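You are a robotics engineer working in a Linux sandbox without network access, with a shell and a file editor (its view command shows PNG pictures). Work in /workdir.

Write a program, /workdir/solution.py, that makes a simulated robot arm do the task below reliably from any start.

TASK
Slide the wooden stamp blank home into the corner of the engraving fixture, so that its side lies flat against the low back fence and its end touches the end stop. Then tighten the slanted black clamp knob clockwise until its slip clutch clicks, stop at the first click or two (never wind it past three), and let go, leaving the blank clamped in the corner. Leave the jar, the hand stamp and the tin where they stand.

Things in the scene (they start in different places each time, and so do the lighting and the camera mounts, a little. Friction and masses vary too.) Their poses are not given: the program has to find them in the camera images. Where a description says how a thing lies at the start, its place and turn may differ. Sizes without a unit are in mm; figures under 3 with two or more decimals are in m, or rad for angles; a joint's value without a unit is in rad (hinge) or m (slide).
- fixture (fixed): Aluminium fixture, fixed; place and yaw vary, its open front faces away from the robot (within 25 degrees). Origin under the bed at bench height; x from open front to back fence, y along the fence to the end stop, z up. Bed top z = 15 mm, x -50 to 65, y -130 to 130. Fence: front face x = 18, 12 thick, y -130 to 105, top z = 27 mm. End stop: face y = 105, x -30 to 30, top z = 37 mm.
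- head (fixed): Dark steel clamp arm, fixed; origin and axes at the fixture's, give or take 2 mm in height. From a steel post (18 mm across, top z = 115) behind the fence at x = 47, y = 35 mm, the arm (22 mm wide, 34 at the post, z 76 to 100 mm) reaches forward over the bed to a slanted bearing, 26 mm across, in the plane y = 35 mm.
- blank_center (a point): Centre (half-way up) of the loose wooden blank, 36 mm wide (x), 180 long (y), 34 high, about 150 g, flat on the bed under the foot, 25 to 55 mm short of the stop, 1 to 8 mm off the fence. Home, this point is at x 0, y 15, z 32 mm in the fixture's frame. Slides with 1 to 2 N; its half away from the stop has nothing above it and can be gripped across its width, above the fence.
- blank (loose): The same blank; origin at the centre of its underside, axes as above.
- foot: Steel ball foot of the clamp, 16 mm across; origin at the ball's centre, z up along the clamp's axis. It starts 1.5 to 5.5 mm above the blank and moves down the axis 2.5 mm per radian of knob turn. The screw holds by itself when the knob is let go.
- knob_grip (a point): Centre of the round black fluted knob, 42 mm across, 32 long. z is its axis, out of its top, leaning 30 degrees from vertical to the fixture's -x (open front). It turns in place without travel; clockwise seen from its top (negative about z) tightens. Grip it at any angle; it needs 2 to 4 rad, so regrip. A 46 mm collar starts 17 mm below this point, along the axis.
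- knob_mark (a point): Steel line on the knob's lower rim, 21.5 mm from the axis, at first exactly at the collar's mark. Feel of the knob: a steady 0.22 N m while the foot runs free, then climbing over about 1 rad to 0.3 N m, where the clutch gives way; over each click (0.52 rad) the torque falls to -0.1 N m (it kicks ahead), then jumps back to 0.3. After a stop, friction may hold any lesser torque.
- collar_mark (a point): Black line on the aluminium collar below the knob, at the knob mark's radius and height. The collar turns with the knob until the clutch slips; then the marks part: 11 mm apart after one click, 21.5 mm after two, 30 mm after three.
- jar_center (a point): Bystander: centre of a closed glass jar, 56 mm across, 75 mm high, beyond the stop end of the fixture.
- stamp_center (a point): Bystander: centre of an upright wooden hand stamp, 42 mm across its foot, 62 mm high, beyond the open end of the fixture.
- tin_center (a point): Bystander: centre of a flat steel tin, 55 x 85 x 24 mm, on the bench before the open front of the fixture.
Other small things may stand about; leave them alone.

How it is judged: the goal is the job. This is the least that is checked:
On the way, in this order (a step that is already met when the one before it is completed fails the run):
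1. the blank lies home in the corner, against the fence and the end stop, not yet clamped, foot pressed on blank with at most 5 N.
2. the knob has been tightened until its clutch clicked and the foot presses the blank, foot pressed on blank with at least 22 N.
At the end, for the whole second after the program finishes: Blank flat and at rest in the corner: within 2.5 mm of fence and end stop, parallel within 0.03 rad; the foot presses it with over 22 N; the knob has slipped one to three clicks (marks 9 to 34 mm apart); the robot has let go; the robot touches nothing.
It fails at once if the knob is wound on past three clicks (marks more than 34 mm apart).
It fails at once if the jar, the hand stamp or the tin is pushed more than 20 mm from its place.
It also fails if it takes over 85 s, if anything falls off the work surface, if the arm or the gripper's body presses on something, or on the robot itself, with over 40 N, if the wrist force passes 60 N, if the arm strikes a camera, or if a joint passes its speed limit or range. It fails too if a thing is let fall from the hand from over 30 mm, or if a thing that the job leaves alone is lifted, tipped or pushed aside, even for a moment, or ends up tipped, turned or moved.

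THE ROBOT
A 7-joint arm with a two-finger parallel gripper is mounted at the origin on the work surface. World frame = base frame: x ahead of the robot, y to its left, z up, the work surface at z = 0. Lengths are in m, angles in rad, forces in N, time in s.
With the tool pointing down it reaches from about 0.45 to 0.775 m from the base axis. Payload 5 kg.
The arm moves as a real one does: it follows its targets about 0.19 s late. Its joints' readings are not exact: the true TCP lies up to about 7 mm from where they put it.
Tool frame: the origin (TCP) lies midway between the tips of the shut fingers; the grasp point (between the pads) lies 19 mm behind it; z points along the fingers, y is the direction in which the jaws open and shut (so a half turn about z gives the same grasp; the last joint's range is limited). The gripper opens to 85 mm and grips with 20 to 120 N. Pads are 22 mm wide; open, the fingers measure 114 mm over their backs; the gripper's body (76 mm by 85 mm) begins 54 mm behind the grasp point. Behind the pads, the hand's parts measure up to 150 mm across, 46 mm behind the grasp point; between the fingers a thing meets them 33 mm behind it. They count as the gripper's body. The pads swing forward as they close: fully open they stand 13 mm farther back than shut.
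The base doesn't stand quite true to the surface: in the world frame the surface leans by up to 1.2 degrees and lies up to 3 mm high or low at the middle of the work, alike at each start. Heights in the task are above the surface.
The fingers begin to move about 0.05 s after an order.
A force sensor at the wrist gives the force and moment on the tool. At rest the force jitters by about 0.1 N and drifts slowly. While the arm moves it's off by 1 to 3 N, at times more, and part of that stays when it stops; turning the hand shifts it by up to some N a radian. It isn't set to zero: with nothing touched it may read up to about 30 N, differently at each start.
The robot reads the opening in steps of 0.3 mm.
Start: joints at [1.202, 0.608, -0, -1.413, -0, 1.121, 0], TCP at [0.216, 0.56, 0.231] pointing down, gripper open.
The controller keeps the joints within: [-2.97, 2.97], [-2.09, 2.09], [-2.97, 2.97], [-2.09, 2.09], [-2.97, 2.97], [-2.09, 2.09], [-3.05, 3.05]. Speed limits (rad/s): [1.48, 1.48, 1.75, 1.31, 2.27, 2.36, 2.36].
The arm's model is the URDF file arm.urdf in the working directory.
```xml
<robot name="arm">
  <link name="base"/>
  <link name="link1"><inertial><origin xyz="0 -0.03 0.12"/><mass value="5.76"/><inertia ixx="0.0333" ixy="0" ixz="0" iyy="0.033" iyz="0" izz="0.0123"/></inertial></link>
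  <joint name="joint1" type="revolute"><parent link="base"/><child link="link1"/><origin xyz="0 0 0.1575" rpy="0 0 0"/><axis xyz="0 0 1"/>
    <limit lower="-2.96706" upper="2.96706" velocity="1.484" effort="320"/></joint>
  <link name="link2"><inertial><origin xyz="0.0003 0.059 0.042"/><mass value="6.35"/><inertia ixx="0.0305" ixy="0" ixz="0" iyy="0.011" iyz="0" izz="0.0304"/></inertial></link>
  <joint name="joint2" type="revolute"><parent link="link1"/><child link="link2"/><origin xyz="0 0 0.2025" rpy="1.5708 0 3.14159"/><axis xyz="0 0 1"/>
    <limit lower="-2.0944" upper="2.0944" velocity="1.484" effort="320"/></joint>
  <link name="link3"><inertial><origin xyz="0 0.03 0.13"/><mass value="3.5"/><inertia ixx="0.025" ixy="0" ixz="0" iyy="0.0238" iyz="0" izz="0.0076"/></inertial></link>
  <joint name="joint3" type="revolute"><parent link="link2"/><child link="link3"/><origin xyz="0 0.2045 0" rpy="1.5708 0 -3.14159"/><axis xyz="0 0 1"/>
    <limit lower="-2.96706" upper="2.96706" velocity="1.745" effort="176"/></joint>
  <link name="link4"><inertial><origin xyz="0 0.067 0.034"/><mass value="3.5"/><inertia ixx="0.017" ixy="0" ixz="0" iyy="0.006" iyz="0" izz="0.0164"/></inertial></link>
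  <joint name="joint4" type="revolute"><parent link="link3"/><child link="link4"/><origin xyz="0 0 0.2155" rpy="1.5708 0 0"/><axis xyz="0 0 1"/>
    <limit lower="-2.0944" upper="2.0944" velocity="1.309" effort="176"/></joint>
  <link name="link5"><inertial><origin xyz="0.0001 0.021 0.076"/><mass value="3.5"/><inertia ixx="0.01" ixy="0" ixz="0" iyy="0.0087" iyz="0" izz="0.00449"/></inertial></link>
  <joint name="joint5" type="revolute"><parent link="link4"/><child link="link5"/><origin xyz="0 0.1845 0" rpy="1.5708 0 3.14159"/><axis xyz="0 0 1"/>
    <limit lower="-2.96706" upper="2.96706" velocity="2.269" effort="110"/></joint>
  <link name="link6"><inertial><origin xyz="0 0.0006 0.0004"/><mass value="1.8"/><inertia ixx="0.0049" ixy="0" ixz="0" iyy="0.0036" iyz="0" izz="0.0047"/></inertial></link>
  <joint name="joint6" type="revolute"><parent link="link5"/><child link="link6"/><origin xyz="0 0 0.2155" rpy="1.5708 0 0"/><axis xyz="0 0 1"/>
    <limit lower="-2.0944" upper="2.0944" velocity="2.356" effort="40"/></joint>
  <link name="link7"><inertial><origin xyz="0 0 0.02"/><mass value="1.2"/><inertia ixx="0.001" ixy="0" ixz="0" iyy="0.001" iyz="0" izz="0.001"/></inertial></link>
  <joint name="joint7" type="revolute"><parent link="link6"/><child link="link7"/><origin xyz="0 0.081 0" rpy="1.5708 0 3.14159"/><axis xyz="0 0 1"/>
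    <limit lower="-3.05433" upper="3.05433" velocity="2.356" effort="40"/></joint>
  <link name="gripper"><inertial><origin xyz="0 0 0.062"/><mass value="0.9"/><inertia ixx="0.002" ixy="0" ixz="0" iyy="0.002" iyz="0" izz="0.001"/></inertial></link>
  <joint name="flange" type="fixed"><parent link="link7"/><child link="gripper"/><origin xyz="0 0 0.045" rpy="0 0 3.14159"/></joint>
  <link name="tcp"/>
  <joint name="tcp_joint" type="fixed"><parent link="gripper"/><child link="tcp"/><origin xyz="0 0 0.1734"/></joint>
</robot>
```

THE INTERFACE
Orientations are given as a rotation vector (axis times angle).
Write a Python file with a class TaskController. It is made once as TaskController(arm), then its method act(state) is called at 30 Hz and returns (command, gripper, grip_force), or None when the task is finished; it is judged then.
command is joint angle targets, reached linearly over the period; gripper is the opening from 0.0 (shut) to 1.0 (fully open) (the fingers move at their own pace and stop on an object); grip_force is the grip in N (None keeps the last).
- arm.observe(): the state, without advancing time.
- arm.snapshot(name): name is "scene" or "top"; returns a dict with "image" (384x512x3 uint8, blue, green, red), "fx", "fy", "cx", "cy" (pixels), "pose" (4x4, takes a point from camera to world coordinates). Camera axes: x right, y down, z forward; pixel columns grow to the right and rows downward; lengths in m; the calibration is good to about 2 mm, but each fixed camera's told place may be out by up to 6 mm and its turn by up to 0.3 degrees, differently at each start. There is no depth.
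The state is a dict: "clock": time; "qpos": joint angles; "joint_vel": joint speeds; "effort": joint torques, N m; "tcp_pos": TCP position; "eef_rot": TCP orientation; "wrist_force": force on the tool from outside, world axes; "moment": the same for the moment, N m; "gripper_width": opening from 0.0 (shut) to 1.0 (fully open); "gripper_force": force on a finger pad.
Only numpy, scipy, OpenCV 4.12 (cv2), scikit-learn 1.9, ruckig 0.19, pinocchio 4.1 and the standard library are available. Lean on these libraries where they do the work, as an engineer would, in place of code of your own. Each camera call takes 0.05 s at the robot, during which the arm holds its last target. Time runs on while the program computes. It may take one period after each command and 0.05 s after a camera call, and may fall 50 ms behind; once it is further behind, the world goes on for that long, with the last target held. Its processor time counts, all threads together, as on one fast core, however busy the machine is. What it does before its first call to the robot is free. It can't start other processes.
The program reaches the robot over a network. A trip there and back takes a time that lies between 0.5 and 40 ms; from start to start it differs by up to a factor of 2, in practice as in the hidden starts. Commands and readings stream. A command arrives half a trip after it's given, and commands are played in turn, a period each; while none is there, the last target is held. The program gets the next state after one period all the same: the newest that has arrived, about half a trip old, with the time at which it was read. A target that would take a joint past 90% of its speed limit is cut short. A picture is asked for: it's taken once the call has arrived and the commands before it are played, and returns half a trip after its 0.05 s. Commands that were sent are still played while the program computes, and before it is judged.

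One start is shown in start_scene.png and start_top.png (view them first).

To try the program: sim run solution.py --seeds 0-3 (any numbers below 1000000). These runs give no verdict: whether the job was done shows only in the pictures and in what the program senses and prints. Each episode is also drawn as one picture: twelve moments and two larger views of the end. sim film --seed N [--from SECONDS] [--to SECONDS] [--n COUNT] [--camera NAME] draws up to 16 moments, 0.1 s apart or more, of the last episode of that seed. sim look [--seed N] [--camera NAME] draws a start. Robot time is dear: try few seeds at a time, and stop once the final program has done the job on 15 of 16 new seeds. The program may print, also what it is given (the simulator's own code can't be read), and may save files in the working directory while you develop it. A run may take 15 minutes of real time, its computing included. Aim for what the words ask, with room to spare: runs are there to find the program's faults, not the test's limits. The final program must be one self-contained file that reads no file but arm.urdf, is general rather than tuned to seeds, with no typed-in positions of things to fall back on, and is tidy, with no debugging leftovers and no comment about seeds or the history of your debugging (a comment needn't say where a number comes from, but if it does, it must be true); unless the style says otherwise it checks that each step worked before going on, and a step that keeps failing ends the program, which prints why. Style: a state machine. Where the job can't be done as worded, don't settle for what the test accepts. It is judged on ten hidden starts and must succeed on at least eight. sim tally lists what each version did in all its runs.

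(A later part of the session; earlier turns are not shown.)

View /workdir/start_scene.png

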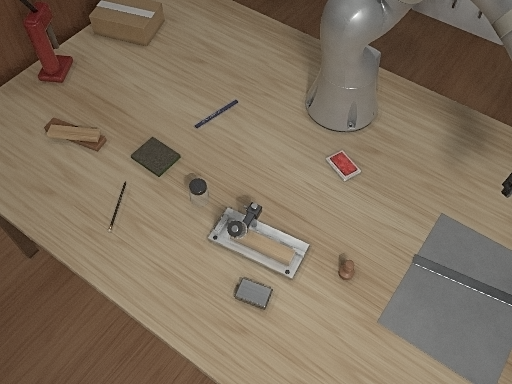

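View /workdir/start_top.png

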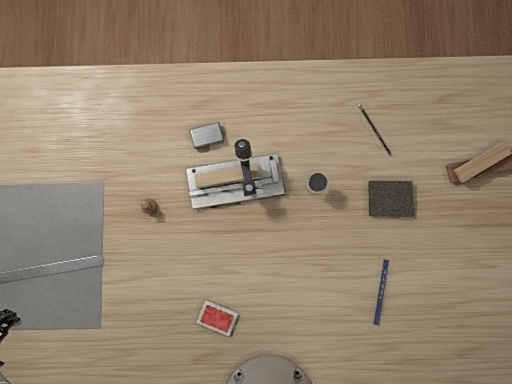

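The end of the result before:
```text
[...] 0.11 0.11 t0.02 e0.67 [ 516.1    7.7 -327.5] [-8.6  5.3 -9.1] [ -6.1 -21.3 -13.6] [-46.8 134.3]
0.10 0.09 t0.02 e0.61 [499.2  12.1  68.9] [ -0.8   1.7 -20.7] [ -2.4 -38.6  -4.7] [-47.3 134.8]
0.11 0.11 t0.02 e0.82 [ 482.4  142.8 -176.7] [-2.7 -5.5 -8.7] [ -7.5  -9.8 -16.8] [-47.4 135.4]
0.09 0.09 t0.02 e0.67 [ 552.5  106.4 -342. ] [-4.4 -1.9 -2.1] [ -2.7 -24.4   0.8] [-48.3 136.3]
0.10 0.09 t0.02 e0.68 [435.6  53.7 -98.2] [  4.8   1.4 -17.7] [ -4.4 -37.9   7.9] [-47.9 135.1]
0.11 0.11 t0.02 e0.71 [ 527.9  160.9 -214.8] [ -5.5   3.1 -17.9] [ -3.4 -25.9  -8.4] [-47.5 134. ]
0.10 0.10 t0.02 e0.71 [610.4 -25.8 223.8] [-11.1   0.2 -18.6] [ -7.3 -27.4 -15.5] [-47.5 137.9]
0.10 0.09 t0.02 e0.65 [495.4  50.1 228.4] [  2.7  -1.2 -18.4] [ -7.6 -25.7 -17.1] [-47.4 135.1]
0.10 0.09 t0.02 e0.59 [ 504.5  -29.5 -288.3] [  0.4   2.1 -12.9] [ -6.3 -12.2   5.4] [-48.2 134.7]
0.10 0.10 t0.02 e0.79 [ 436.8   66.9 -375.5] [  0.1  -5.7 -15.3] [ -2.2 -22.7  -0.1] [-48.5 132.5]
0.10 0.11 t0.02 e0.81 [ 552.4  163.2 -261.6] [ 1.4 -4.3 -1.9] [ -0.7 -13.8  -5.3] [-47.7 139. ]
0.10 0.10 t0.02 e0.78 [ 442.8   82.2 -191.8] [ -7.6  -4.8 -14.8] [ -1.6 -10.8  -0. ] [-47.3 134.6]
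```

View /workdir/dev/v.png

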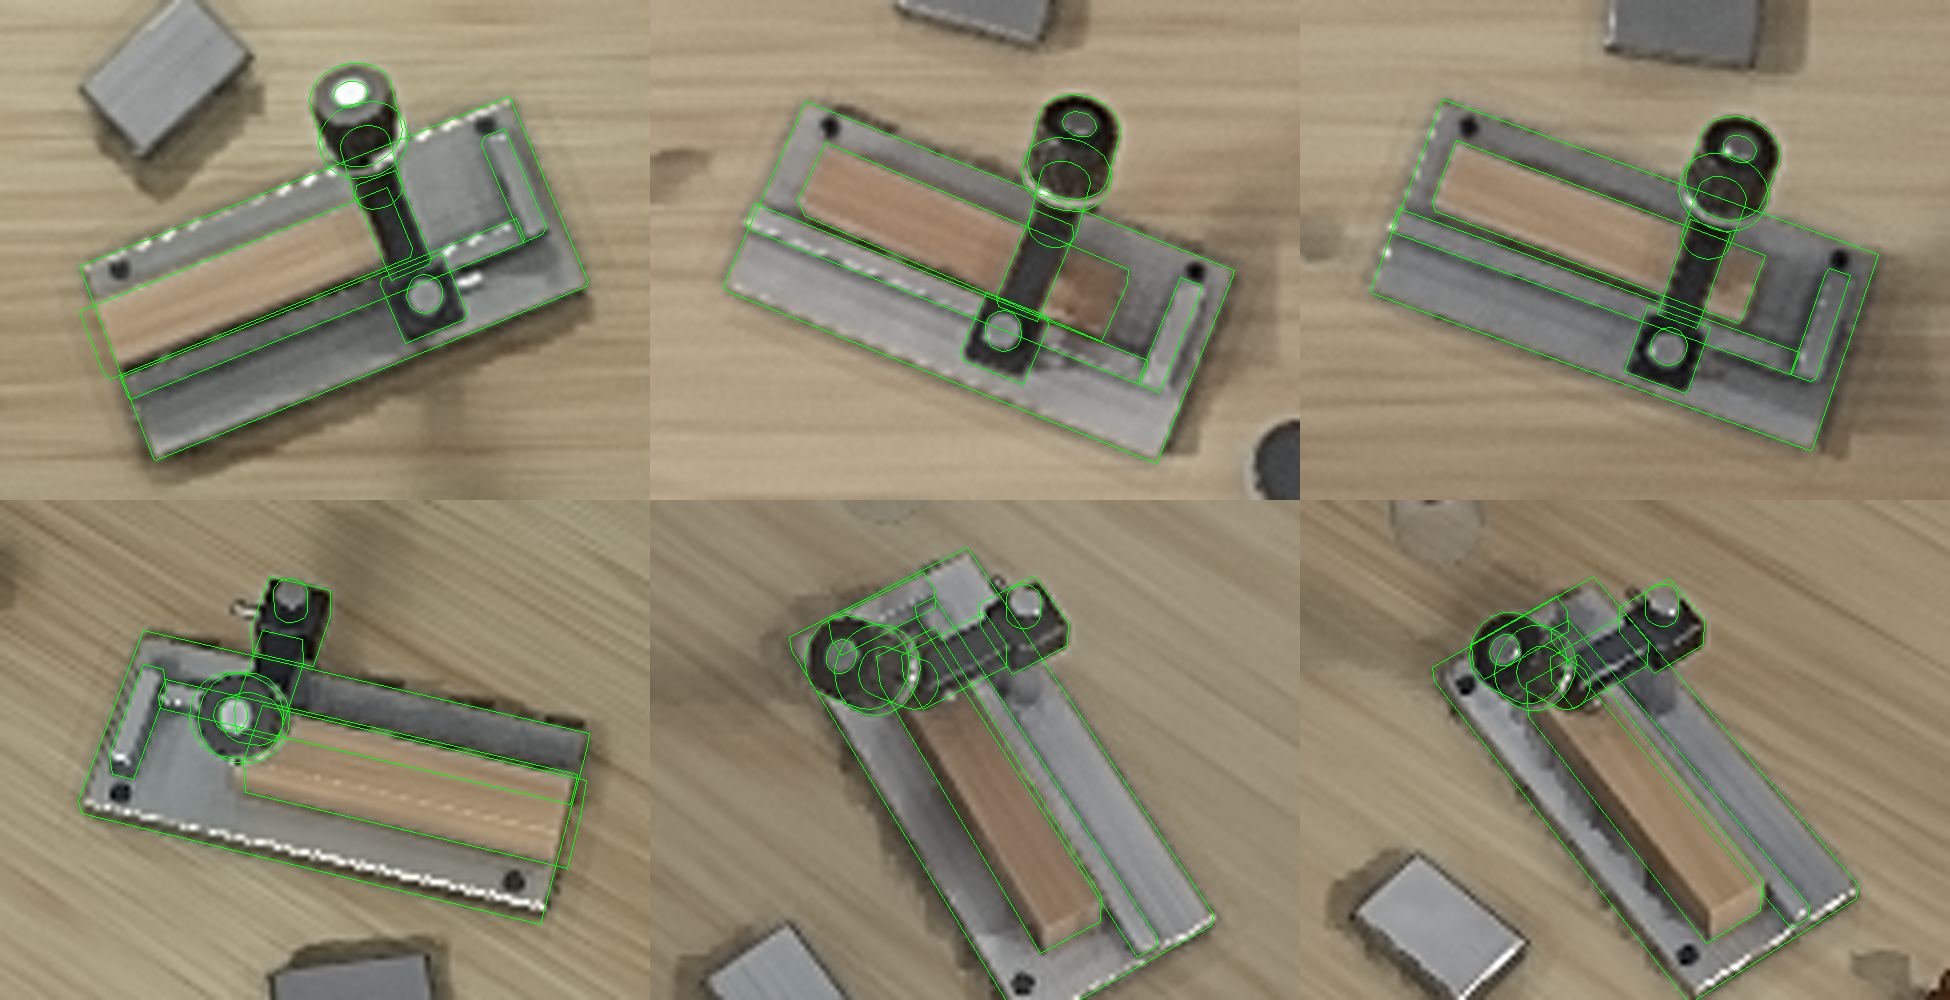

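```bash
cd /workdir; cat > dev/exp1.py <<'E'
import sys,pickle,time; sys.path.insert(0,'/workdir/dev')
import numpy as np, pinocchio as pin
E
sed '/^if __name__/,$d' dev/vis.py >> dev/exp1.py; cat >> dev/exp1.py <<'E'
DT=1/30; KN=np.array([-.0476,.035,.1355])
class TaskController:
    def __init__(s,arm):
        s.arm=arm; s.m=pin.buildModelFromUrdf('arm.urdf'); s.d=s.m.createData(); s.f=s.m.getFrameId('tcp'); s.g=s.run(); s.log=[]; s.tag=''; s.w=0.; s.gf=20
    def ik(s,p,R,q):
        q=q.copy(); I=[0,1,3,4,5,6]
        for _ in range(50):
            J=pin.computeFrameJacobian(s.m,s.d,q,s.f,pin.LOCAL_WORLD_ALIGNED); pin.framesForwardKinematics(s.m,s.d,q); M=s.d.oMf[s.f]
            e=np.r_[p-M.translation,pin.log3(R@M.rotation.T)]
            if abs(e).max()<1e-6: break
            dq=np.linalg.solve(J[:,I],e); q[I]+=dq/max(1,abs(dq).max()/.3)
        return q
    def act(s,st):
        s.s=st
        try: next(s.g)
        except StopIteration:
            pickle.dump(s.log,open('data/e1.pkl','wb')); return None
        s.log.append(dict(st,tag=s.tag,p=getattr(s,'p',np.zeros(3)).copy(),w=s.w)); return s.q,s.w,s.gf
    def wait(s,t):
        for _ in range(int(t/DT)): yield
    def mj(s,p,R,T):
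        q0=s.q; q1=s.ik(p,R,q0); n=int(T/DT)
        for i in range(1,n+1):
            u=i/n; s.q=q0+(q1-q0)*u**3*(10-15*u+6*u*u); yield
        s.p,s.R=p,R
    def go(s,p,R=None):
        s.p=p; s.R=s.R if R is None else R; s.q=s.ik(s.p,s.R,s.q)
    def line(s,p,T):
        p0=s.p; n=int(T/DT)
        for i in range(1,n+1):
            u=i/n; s.go(p0+(p-p0)*u**3*(10-15*u+6*u*u)); yield
    def touch(s,d,v,mx,th=4):
        yield from s.wait(.5); f0=s.s['wrist_force']; p0=s.p
        while (s.p-p0)@d<mx and -(s.s['wrist_force']-f0)@d<th:
            s.go(s.p+d*v*DT); yield
        s.hit=s.s['tcp_pos']; print(s.tag,'hit',s.Rf.T@(s.hit-s.o)*1e3)
        yield from s.wait(.7)
    def probe(s,width):
        yield from s.wait(.5); f0=s.s['wrist_force']; y=s.R[:,1]
        while s.w*.085>width-.004 and abs((s.s['wrist_force']-f0)@y)<1.5 and s.s['gripper_force']<3:
            s.w-=.015*DT/.085; yield
        F=(s.s['wrist_force']-f0)@y; s.off=-np.sign(F)*(s.s['gripper_width']*.085-width)/2*y; print(s.tag,F,s.s['gripper_width']*85)
        yield from s.wait(.4)
    def run(s):
        s.q=s.s['qpos'].copy()
        vs=[View([s.arm.snapshot(n)]) for n in('top','scene')]; xs=[]
        for v in vs:
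            c=coarse(v)[1]; su=setup(v,c)
            xs.append(gn(lambda x:resid(v,*su,x[:3],x[3:],KN),np.r_[c,-.004,-.025,0],np.array([1,1,8,1,1,10])*MM)[0])
        x=np.mean(xs,0); print(xs); s.Rf=Rf=rot_z(x[2]); s.o=o=np.r_[x[:2],0]; W=lambda *p:o+Rf@np.array(p)
        yield
        R=Rf@np.array([[0,1,0],[1,0,0],[0,0,-1.]]); gy=x[4]-.062
        s.tag='go'; yield from s.mj(W(x[3],gy,.2),R,2.5); yield from s.line(W(x[3],gy,.062),1.5)
        s.tag='top'; yield from s.touch(np.array([0,0,-1.]),.004,.03); z=s.hit[2]
        s.tag='up'; yield from s.line(W(x[3],gy,z+.01),.5); s.w=.8; yield from s.wait(.8); yield from s.line(W(x[3],gy,z-.019),.8)
        s.tag='probe'; yield from s.probe(.036); yield from s.line(s.p+s.off,.6)
        s.tag='close'; s.w=0.3; yield from s.wait(1)
        s.tag='fence'; yield from s.touch(Rf[:,0],.003,.02); yield from s.line(s.hit-Rf[:,0]*.002,.5)
        s.tag='slide'; yield from s.line(s.p+Rf[:,1]*(.015-x[4]-.008),2)
        s.tag='stop'; yield from s.touch(Rf[:,1],.003,.02,5)
        yield from s.line(s.p-Rf[:,1]*.0005,.3)
        s.tag='fence2'; yield from s.touch(Rf[:,0],.003,.02)
        s.tag='rel'; s.w=.8; yield from s.wait(.8); yield from s.line(np.r_[s.p[:2],.22],1.5); s.w=0
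        a=Rf@KNOB_AXIS; k=W(*KN)+[0,0,z-.049]; y=Rf[:,1]
        Rk=lambda th:pin.exp3(a*th)@np.c_[np.cross(y,-a),y,-a]
        if s.ik(k,Rk(0),s.q)[6]**2>3: y=-y
        s.tag='goknob'; yield from s.mj(k+a*.06,Rk(.8),2.5); yield from s.line(k+a*.026,1)
        s.tag='ktop'; yield from s.touch(-a,.004,.03); k=k+a*((s.hit-k)@a-.016)
        yield from s.line(k+a*.03,.5); s.w=1; yield from s.wait(.8); yield from s.line(k-a*.011,1)
        for th in(.8,-.8,.8):
            s.tag='turn'; yield from s.mj(s.p,Rk(th),1.5); s.tag='kprobe'; yield from s.probe(.042); s.w=1; yield from s.line(s.p+s.off,.6)
        s.tag='back'; yield from s.mj(s.p,Rk(2.4),1.5); yield from s.wait(.5)
        s.tag='kclose'; s.gf=40; s.w=.4; yield from s.wait(1.5); s.tag='wind'; th=2.4; m0=[l for l in s.log if l['tag']=='back'][-1]; hi=0; low=False
        while th>-2.4:
            th-=.7*DT; s.go(s.p,Rk(th)); yield
            tq=(s.s['moment']-m0['moment'])@a; hi=max(hi,tq)
            if hi>.2 and tq<.05: low=True
            if low and tq>.2 or np.linalg.norm(s.s['wrist_force']-m0['wrist_force'])>35: break
        s.tag='hold'; yield from s.wait(.7); s.w=1; s.tag='open'; yield from s.wait(1); yield from s.line(s.p+a*.06,1)
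E
sim run dev/exp1.py --seeds 2
cat > dev/plot.py <<'E'
import pickle,sys,numpy as np,cv2
from scipy.spatial.transform import Rotation as Ro
def plot(series,t,tags,fn,W=1900,H=250):
    ims=[]
    for name,Y in series:
        Y=np.asarray(Y).reshape(len(t),-1); im=np.full((H,W,3),255,np.uint8); lo,hi=Y.min(),Y.max()+1e-9
        X=(t-t[0])/(t[-1]-t[0])*(W-60)+55; fy=lambda y:H-10-(y-lo)/(hi-lo)*(H-30)
        for v in np.linspace(lo,hi,6): cv2.line(im,(55,int(fy(v))),(W,int(fy(v))),(225,)*3); cv2.putText(im,'%.3g'%v,(0,int(fy(v))),0,.4,(0,0,0))
        for i in range(len(t)):
            if i==0 or tags[i]!=tags[i-1]: cv2.line(im,(int(X[i]),0),(int(X[i]),H),(200,)*3); cv2.putText(im,'%s %.0f'%(tags[i],t[i]),(int(X[i]),24+12*(i%3)),0,.38,(0,0,0))
        for j in range(Y.shape[1]): cv2.polylines(im,[np.c_[X,fy(Y[:,j])].astype(np.int32)],False,[(0,0,255),(0,150,0),(255,0,0),(0,0,0)][j%4],1,cv2.LINE_AA)
        cv2.putText(im,name,(60,11),0,.45,(120,0,120)); ims.append(im)
    cv2.imwrite(fn,np.vstack(ims))
if __name__=='__main__':
    L=pickle.load(open(sys.argv[1],'rb')); g=lambda k:np.array([l[k] for l in L]); t=g('clock'); R=Ro.from_rotvec(g('eef_rot'))
    F=g('wrist_force'); M=g('moment')
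    plot([('F world',F-F[3]),('M world',M-M[3]),('F tool',R.inv().apply(F-F[3])),('Mz tool',R.inv().apply(M-M[3])[:,2]),('width',np.c_[g('gripper_width'),g('w')]*85),('gf',g('gripper_force')),('p err',np.clip((g('p')-g('tcp_pos'))*1e3,-3,3))],t,g('tag'),'dev/v.png',H=210)
E
python3 dev/plot.py data/e1.pkl
```

View /workdir/dev/v.png

```text
seed 2: stopped at 58.24 s: the force at the wrist passed 60 N (58.24 s, 0.32 s of it while the program computed)
  peaks (forces smoothed over 0.04 s; joint_speed as a share of its limit): {'wrist_N': 62.89, 'joint_speed': 0.82}
  printed:
    [array([ 0.51624072,  0.00777034,  2.81389548, -0.00530297, -0.02075823,
           -0.01914181]), array([ 0.50690559,  0.01339947,  2.81396754, -0.00731207, -0.02212207,
           -0.02083624])]
    top hit [ -6.33765249 -83.45020218  49.56001111]
    probe 2.754708066669791 35.80152224824356
    fence hit [  0.30531466 -83.57595336  30.62916355]
    stop hit [ -1.71911817 -48.5203162   30.67905245]
    fence2 hit [  2.42822899 -48.38164435  30.74593733]
    ktop hit [-57.05869845  34.97727732 152.34388572]
    kprobe 1.921618500339553 46.640515222482435
    kprobe 2.3212297257433465 58.136416861826696
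    kprobe 2.404526451031312 48.2827868852459
seed 2 drawn, picture: /workdir/pics/film_15_2.png
1 run
Traceback (most recent call last):
  File "/workdir/dev/plot.py", line 15, in <module>
    L=pickle.load(open(sys.argv[1],'rb')); g=lambda k:np.array([l[k] for l in L]); t=g('clock'); R=Ro.from_rotvec(g('eef_rot'))
                  ~~~~^^^^^^^^^^^^^^^^^^
FileNotFoundError: [Errno 2] No such file or directory: 'data/e1.pkl'
```

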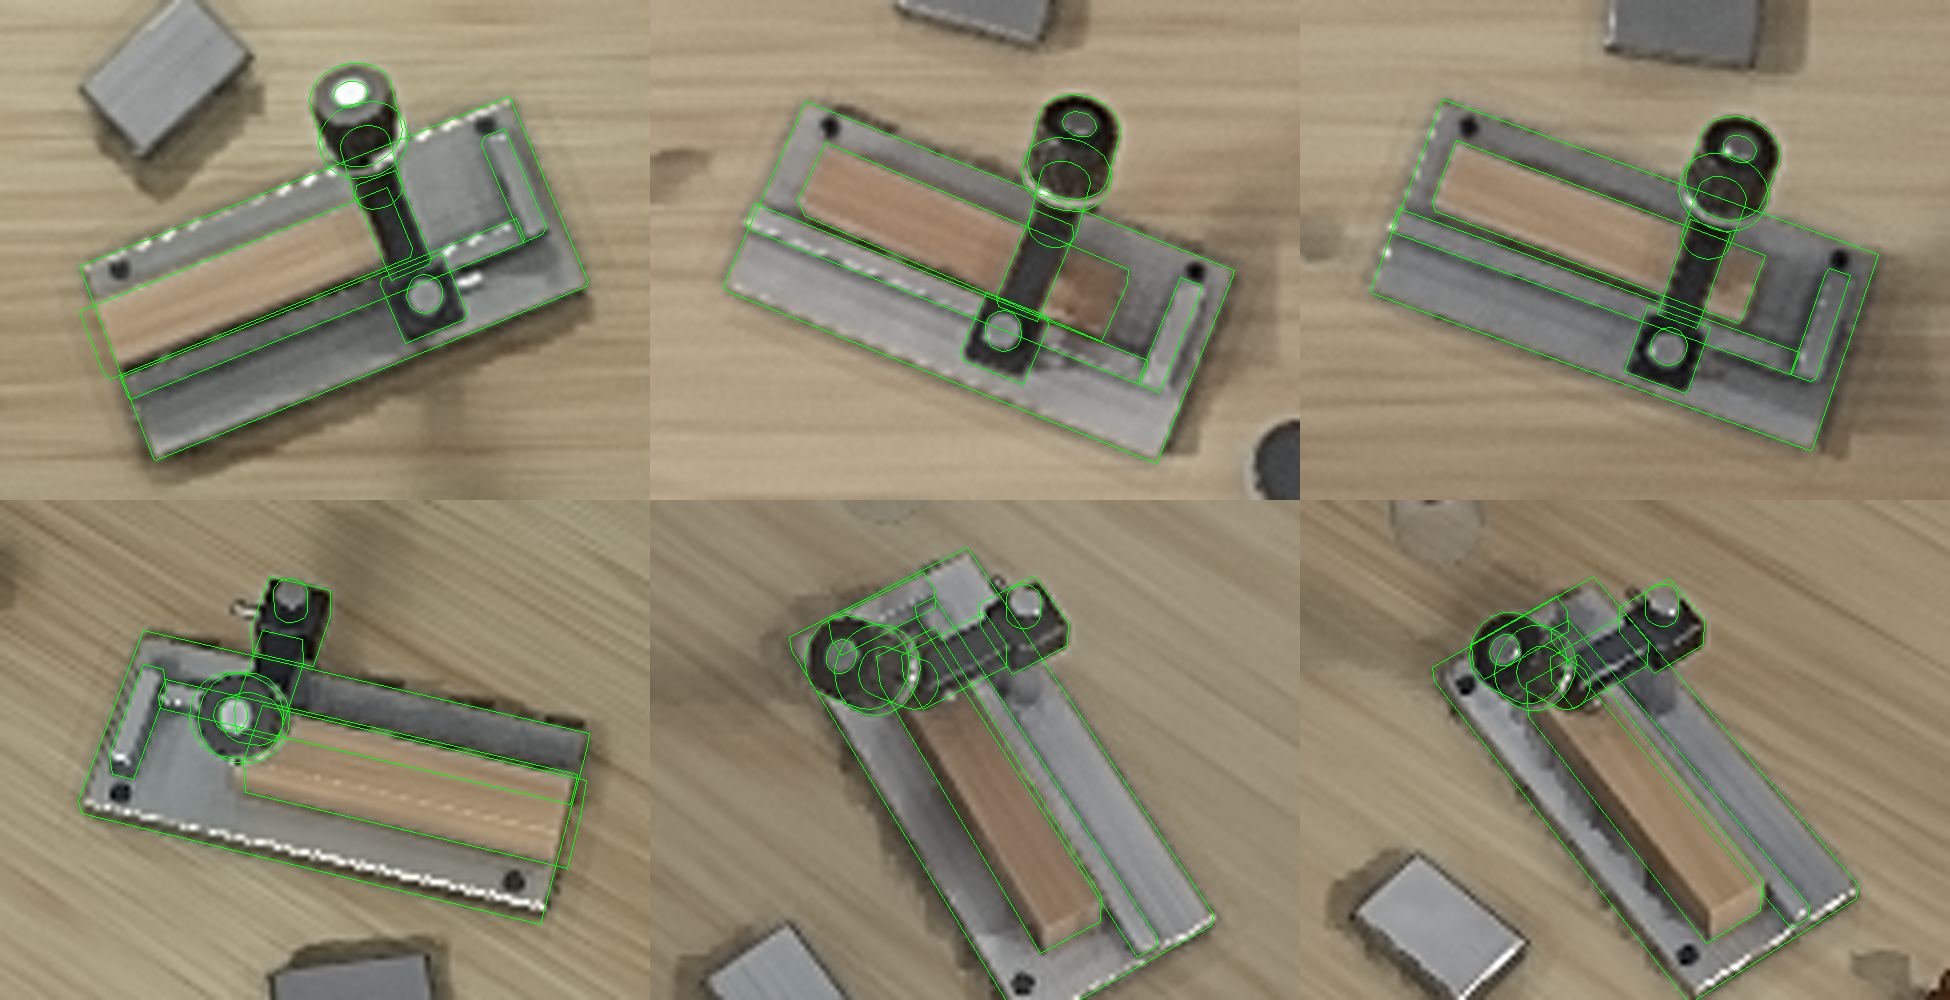

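```bash
cd /workdir; sed -i 's/s.off=-np.sign/s.off=np.sign/' dev/exp1.py
sed -i "s|; return s.q,s.w,s.gf|\n        if len(s.log)%60==0: pickle.dump(s.log,open('data/e1.pkl','wb'))\n        return s.q,s.w,s.gf|" dev/exp1.py; sim run dev/exp1.py --seeds 2; python3 dev/plot.py data/e1.pkl; ls pics
```

View /workdir/dev/v.png

```text
seed 2: ran (70.83 s, 0.37 s of it while the program computed)
  peaks (forces smoothed over 0.04 s; joint_speed as a share of its limit): {'wrist_N': 30.03, 'joint_speed': 0.82}
  printed:
    [array([ 0.51624072,  0.00777034,  2.81389548, -0.00530297, -0.02075823,
           -0.01914181]), array([ 0.50690559,  0.01339947,  2.81396754, -0.00731207, -0.02212207,
           -0.02083624])]
    top hit [ -6.33765249 -83.45020218  49.56001111]
    probe 2.754708066669791 35.80152224824356
    fence hit [ -6.12584426 -83.52884104  30.67955519]
    stop hit [ -8.16151626 -48.41200207  30.74971359]
    fence2 hit [  2.42462127 -48.10845804  30.77498364]
    ktop hit [-57.05562354  34.97653502 152.34202382]
    kprobe 2.048813258154174 46.640515222482435
    kprobe 1.566798685515283 58.79332552693208
    kprobe 4.178504120427564 42.370608899297416
seed 2 drawn, picture: /workdir/pics/film_16_2.png
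1 run
film_15_2.png
film_16_2.png
look_1.png
```

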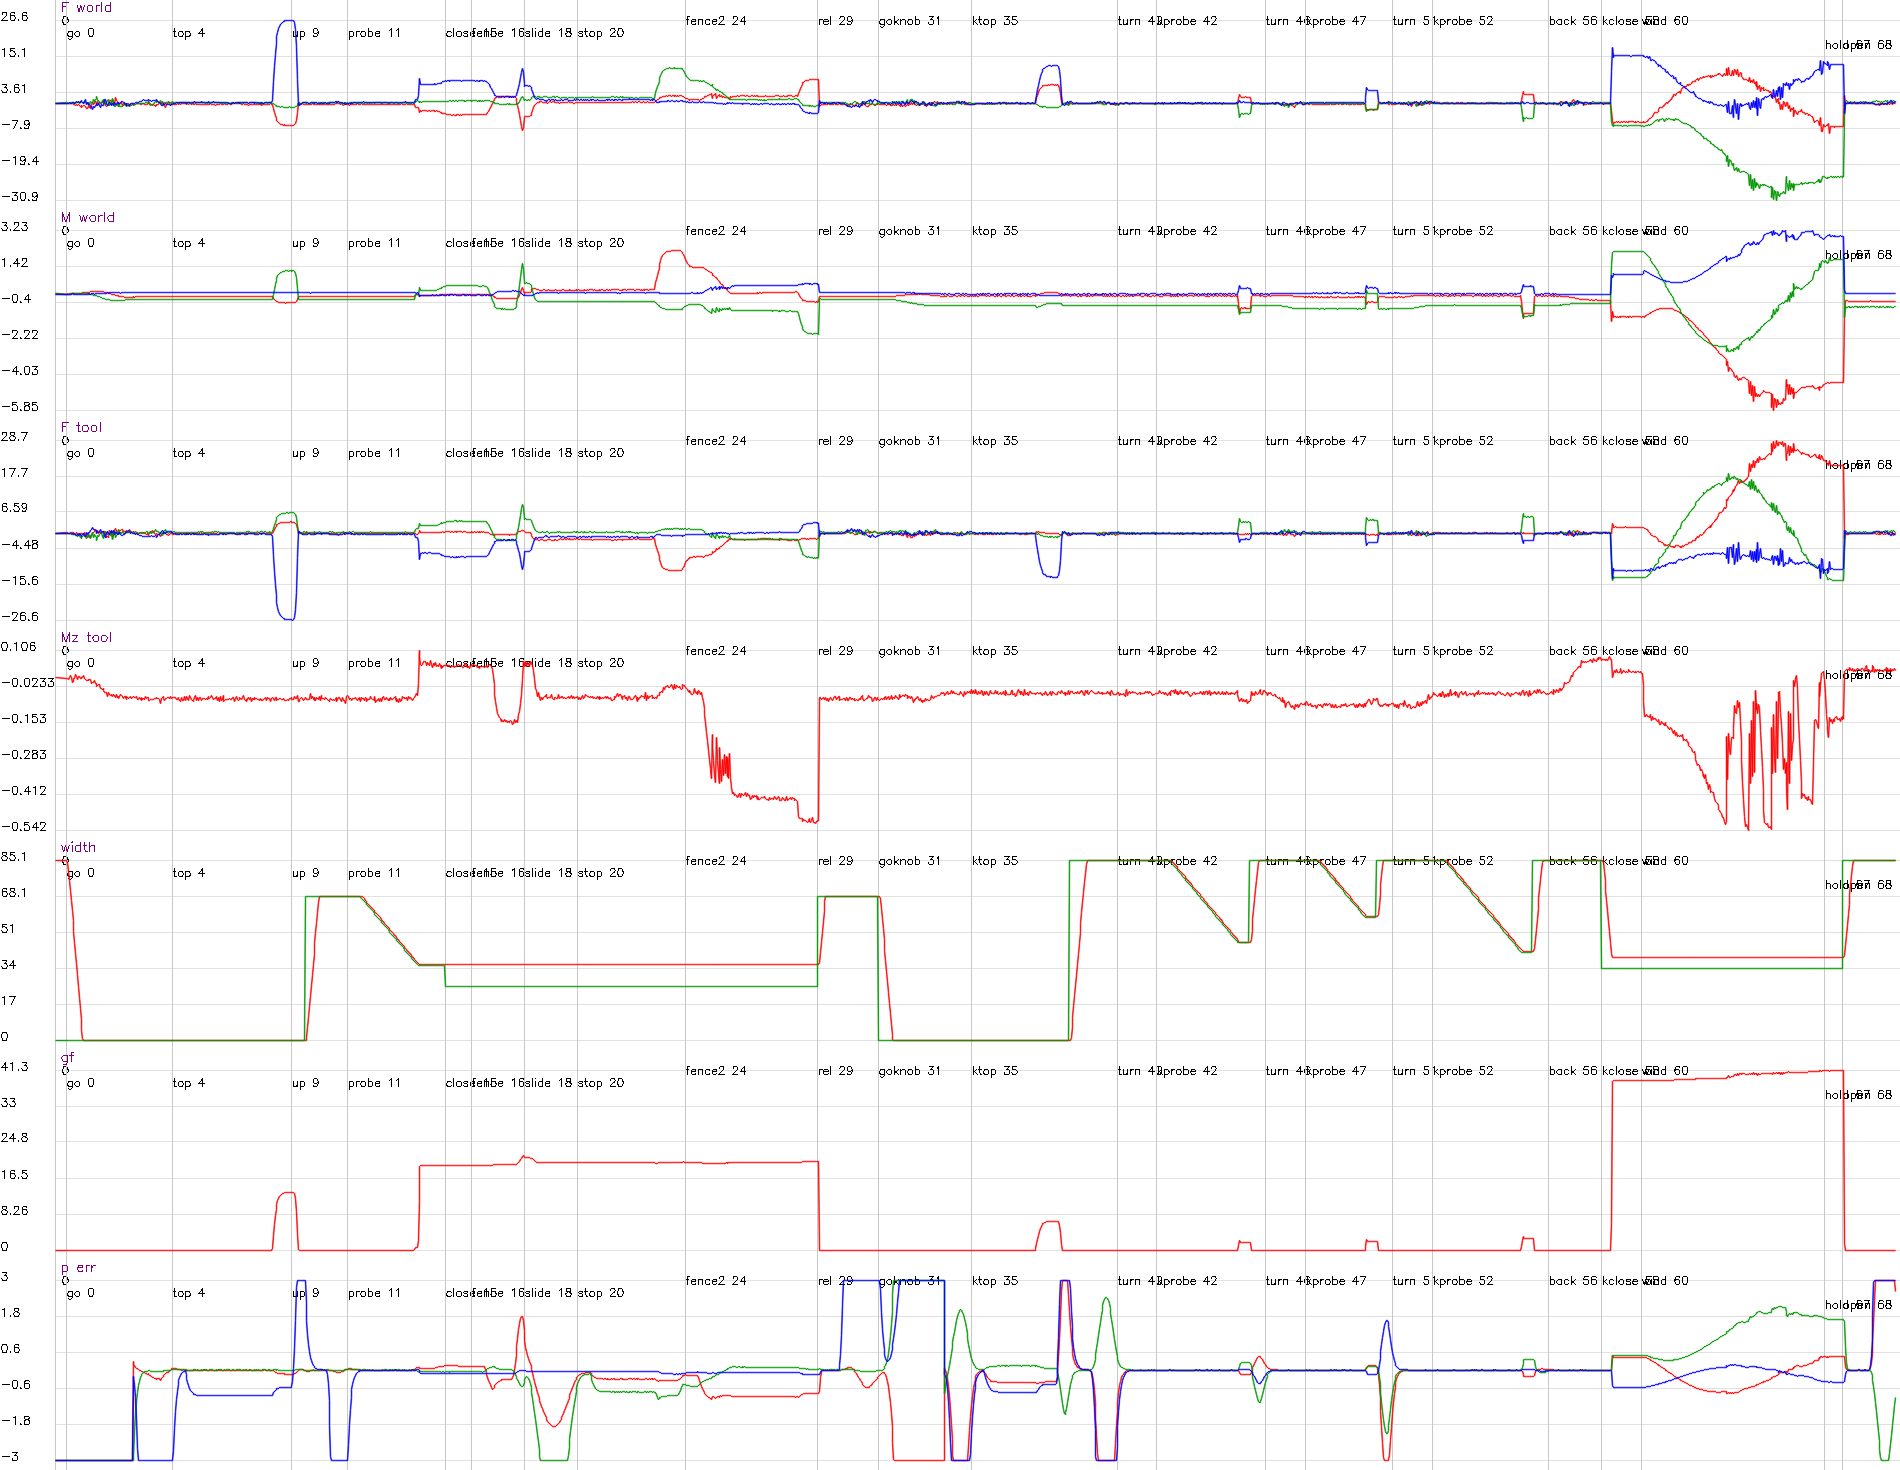

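```bash
cd /workdir; cat > dev/a1.py <<'E'
import sys; sys.path.insert(0,'dev')
from plot import *
np.set_printoptions(precision=3,suppress=True,linewidth=200)
L=pickle.load(open('data/e1.pkl','rb')); g=lambda k:np.array([l[k] for l in L]); t=g('clock'); R=Ro.from_rotvec(g('eef_rot')); tag=g('tag')
F=g('wrist_force'); M=g('moment'); Rf=Ro.from_rotvec([0,0,2.8139])
for name in ('top','stop','fence2','ktop','kprobe','kclose'):
    i=np.where(tag==name)[0]; a,b=i[0]+12,i[-1]
    if name=='kclose': a=i[0]
    if name=='kprobe': a=i[-60]
    print(name,'F',R[b].inv().apply(F[b]-F[a]),'M',R[b].inv().apply(M[b]-M[a]),g('gripper_width')[b]*85)
free=np.isin(tag,['turn','back','goknob','go'])
for i in np.where(free)[0][::12]: print(tag[i],g('qpos')[i,6].round(2),F[i],R[i].inv().apply(M[i]),M[i])
i=np.where(np.isin(tag,['kclose','wind','hold','open']))[0]
j=np.where(np.isin(tag,['probe','close','fence','slide','stop','fence2','rel']))[0][60:]
plot([('Mz',-R.inv().apply(M-M[i[0]])[i,2]),('q7',g('qpos')[i,6]),('v7',g('joint_vel')[i,6]),('eff7',g('effort')[i,6])],t[i],tag[i],'dev/a.png',H=220)
plot([('F fix',Rf.inv().apply(F-F[j[0]])[j]),('Mz',(M-M[j[0]])[j,2]),('w',np.clip(g('gripper_width')[j]*85,0,38))],t[j],tag[j],'dev/b.png',H=220)
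cv2.imwrite('dev/v.png',np.vstack([cv2.imread('dev/a.png'),cv2.imread('dev/b.png')]))
E
python3 dev/a1.py
```

View /workdir/dev/v.png

View /workdir/pics/film_16_2.png

```text
top F [  3.746   6.184 -26.438] M [-1.252  0.755  0.009] 0.0
stop F [-7.929  1.143  0.466] M [-0.273 -1.674  0.04 ] 35.47306791569086
fence2 F [ 5.566 -8.911  3.487] M [ 1.979  1.164 -0.462] 35.47306791569086
ktop F [-0.14  -0.114  0.052] M [ 0.014 -0.006 -0.008] 85.06967213114754
kprobe F [-0.032  0.051  0.065] M [ 0.002 -0.013  0.008] 85.06967213114754
kclose F [  1.648 -13.735 -11.522] M [ 2.932  0.333 -0.041] 38.757611241217795
go -0.0 [ -0.244  -2.495 -10.167] [0.158 0.032 0.036] [ 0.087  0.136 -0.036]
go 0.02 [ -1.04   -2.313 -10.002] [0.198 0.038 0.03 ] [ 0.112  0.168 -0.03 ]
go 0.22 [ -1.31   -2.222 -10.593] [0.233 0.027 0.032] [ 0.17   0.161 -0.032]
go 0.69 [ -0.583  -1.664 -10.333] [0.224 0.04  0.012] [ 0.227 -0.003 -0.012]
go 1.29 [ 0.532 -3.256 -9.932] [ 0.204  0.029 -0.024] [ 0.131 -0.158  0.024]
go 1.78 [ -0.563  -3.529 -10.335] [ 0.174  0.045 -0.031] [-0.03  -0.177  0.031]
go 2.02 [ -0.9    -2.985 -10.326] [ 0.159  0.032 -0.03 ] [-0.074 -0.144  0.03 ]
go 2.06 [-0.638 -2.645 -9.515] [ 0.135 -0.01  -0.044] [-0.034 -0.131  0.044]
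go 2.06 [-0.538 -3.001 -9.572] [ 0.144 -0.011 -0.041] [-0.036 -0.139  0.041]
go 2.06 [  0.372  -2.928 -11.014] [ 0.14  -0.007 -0.032] [-0.038 -0.135  0.032]
goknob 2.01 [-0.456 -2.708 -9.524] [ 0.15  -0.008 -0.041] [-0.04  -0.144  0.041]
goknob 1.98 [ -0.706  -2.334 -10.322] [ 0.146 -0.007 -0.041] [-0.037 -0.141  0.041]
goknob 1.73 [-0.858 -2.238 -9.977] [ 0.194 -0.015 -0.027] [ 0.001 -0.195  0.026]
goknob 1.13 [-0.614 -1.556 -9.656] [ 0.316  0.09  -0.05 ] [ 0.065 -0.325  0.03 ]
goknob 0.37 [ -0.717  -2.552 -10.229] [ 0.231  0.337 -0.065] [ 0.083 -0.405  0.01 ]
goknob -0.27 [ -0.2    -2.836 -10.88 ] [-0.039  0.427 -0.049] [ 0.032 -0.43  -0.022]
goknob -0.57 [ -0.501  -3.016 -10.112] [-0.2    0.394 -0.04 ] [-0.013 -0.443 -0.026]
goknob -0.62 [ -0.509  -2.909 -10.068] [-0.213  0.384 -0.04 ] [-0.013 -0.44  -0.028]
goknob -0.62 [-0.018 -2.659 -9.898] [-0.217  0.379 -0.054] [-0.01  -0.44  -0.013]
turn -0.63 [ -0.394  -2.849 -10.308] [-0.208  0.377 -0.048] [-0.007 -0.433 -0.021]
turn -0.63 [ -0.24   -2.772 -10.134] [-0.2    0.382 -0.044] [-0.001 -0.432 -0.029]
turn -0.63 [ -0.193  -2.735 -10.039] [-0.199  0.374 -0.044] [-0.003 -0.425 -0.026]
turn -0.63 [ -0.293  -2.807 -10.181] [-0.217  0.382 -0.044] [-0.014 -0.441 -0.023]
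turn -0.63 [ -0.414  -2.757 -10.349] [-0.211  0.374 -0.04 ] [-0.015 -0.43  -0.025]
turn -0.38 [ -0.64   -2.568 -10.9  ] [-0.107  0.446 -0.07 ] [ 0.012 -0.463 -0.012]
turn 0.31 [ -0.918  -3.149 -10.262] [ 0.22   0.5   -0.094] [-0.003 -0.554  0.007]
turn 0.87 [ -0.694  -2.467 -10.513] [ 0.466  0.378 -0.081] [-0.059 -0.602  0.013]
turn 0.95 [ -0.641  -2.618 -10.323] [ 0.492  0.349 -0.077] [-0.07  -0.603  0.015]
turn 0.58 [ -0.797  -2.366 -10.718] [ 0.356  0.456 -0.097] [-0.017 -0.586  0.012]
turn -0.15 [-0.885 -2.775 -9.68 ] [-0.007  0.498 -0.085] [ 0.011 -0.505 -0.002]
back -0.63 [ -0.334  -2.664 -10.341] [-0.203  0.375 -0.048] [-0.004 -0.428 -0.023]
back -0.69 [ -0.192  -2.599 -10.39 ] [-0.218  0.357 -0.025] [-0.011 -0.417 -0.042]
back -1.2 [ -0.502  -2.349 -11.086] [-0.347  0.143  0.   ] [-0.064 -0.368 -0.034]
back -1.91 [-0.109 -2.366 -9.937] [-0.316 -0.204  0.053] [-0.166 -0.34  -0.034]
back -2.22 [ -0.493  -2.564 -10.119] [-0.225 -0.335  0.082] [-0.222 -0.345 -0.037]
```

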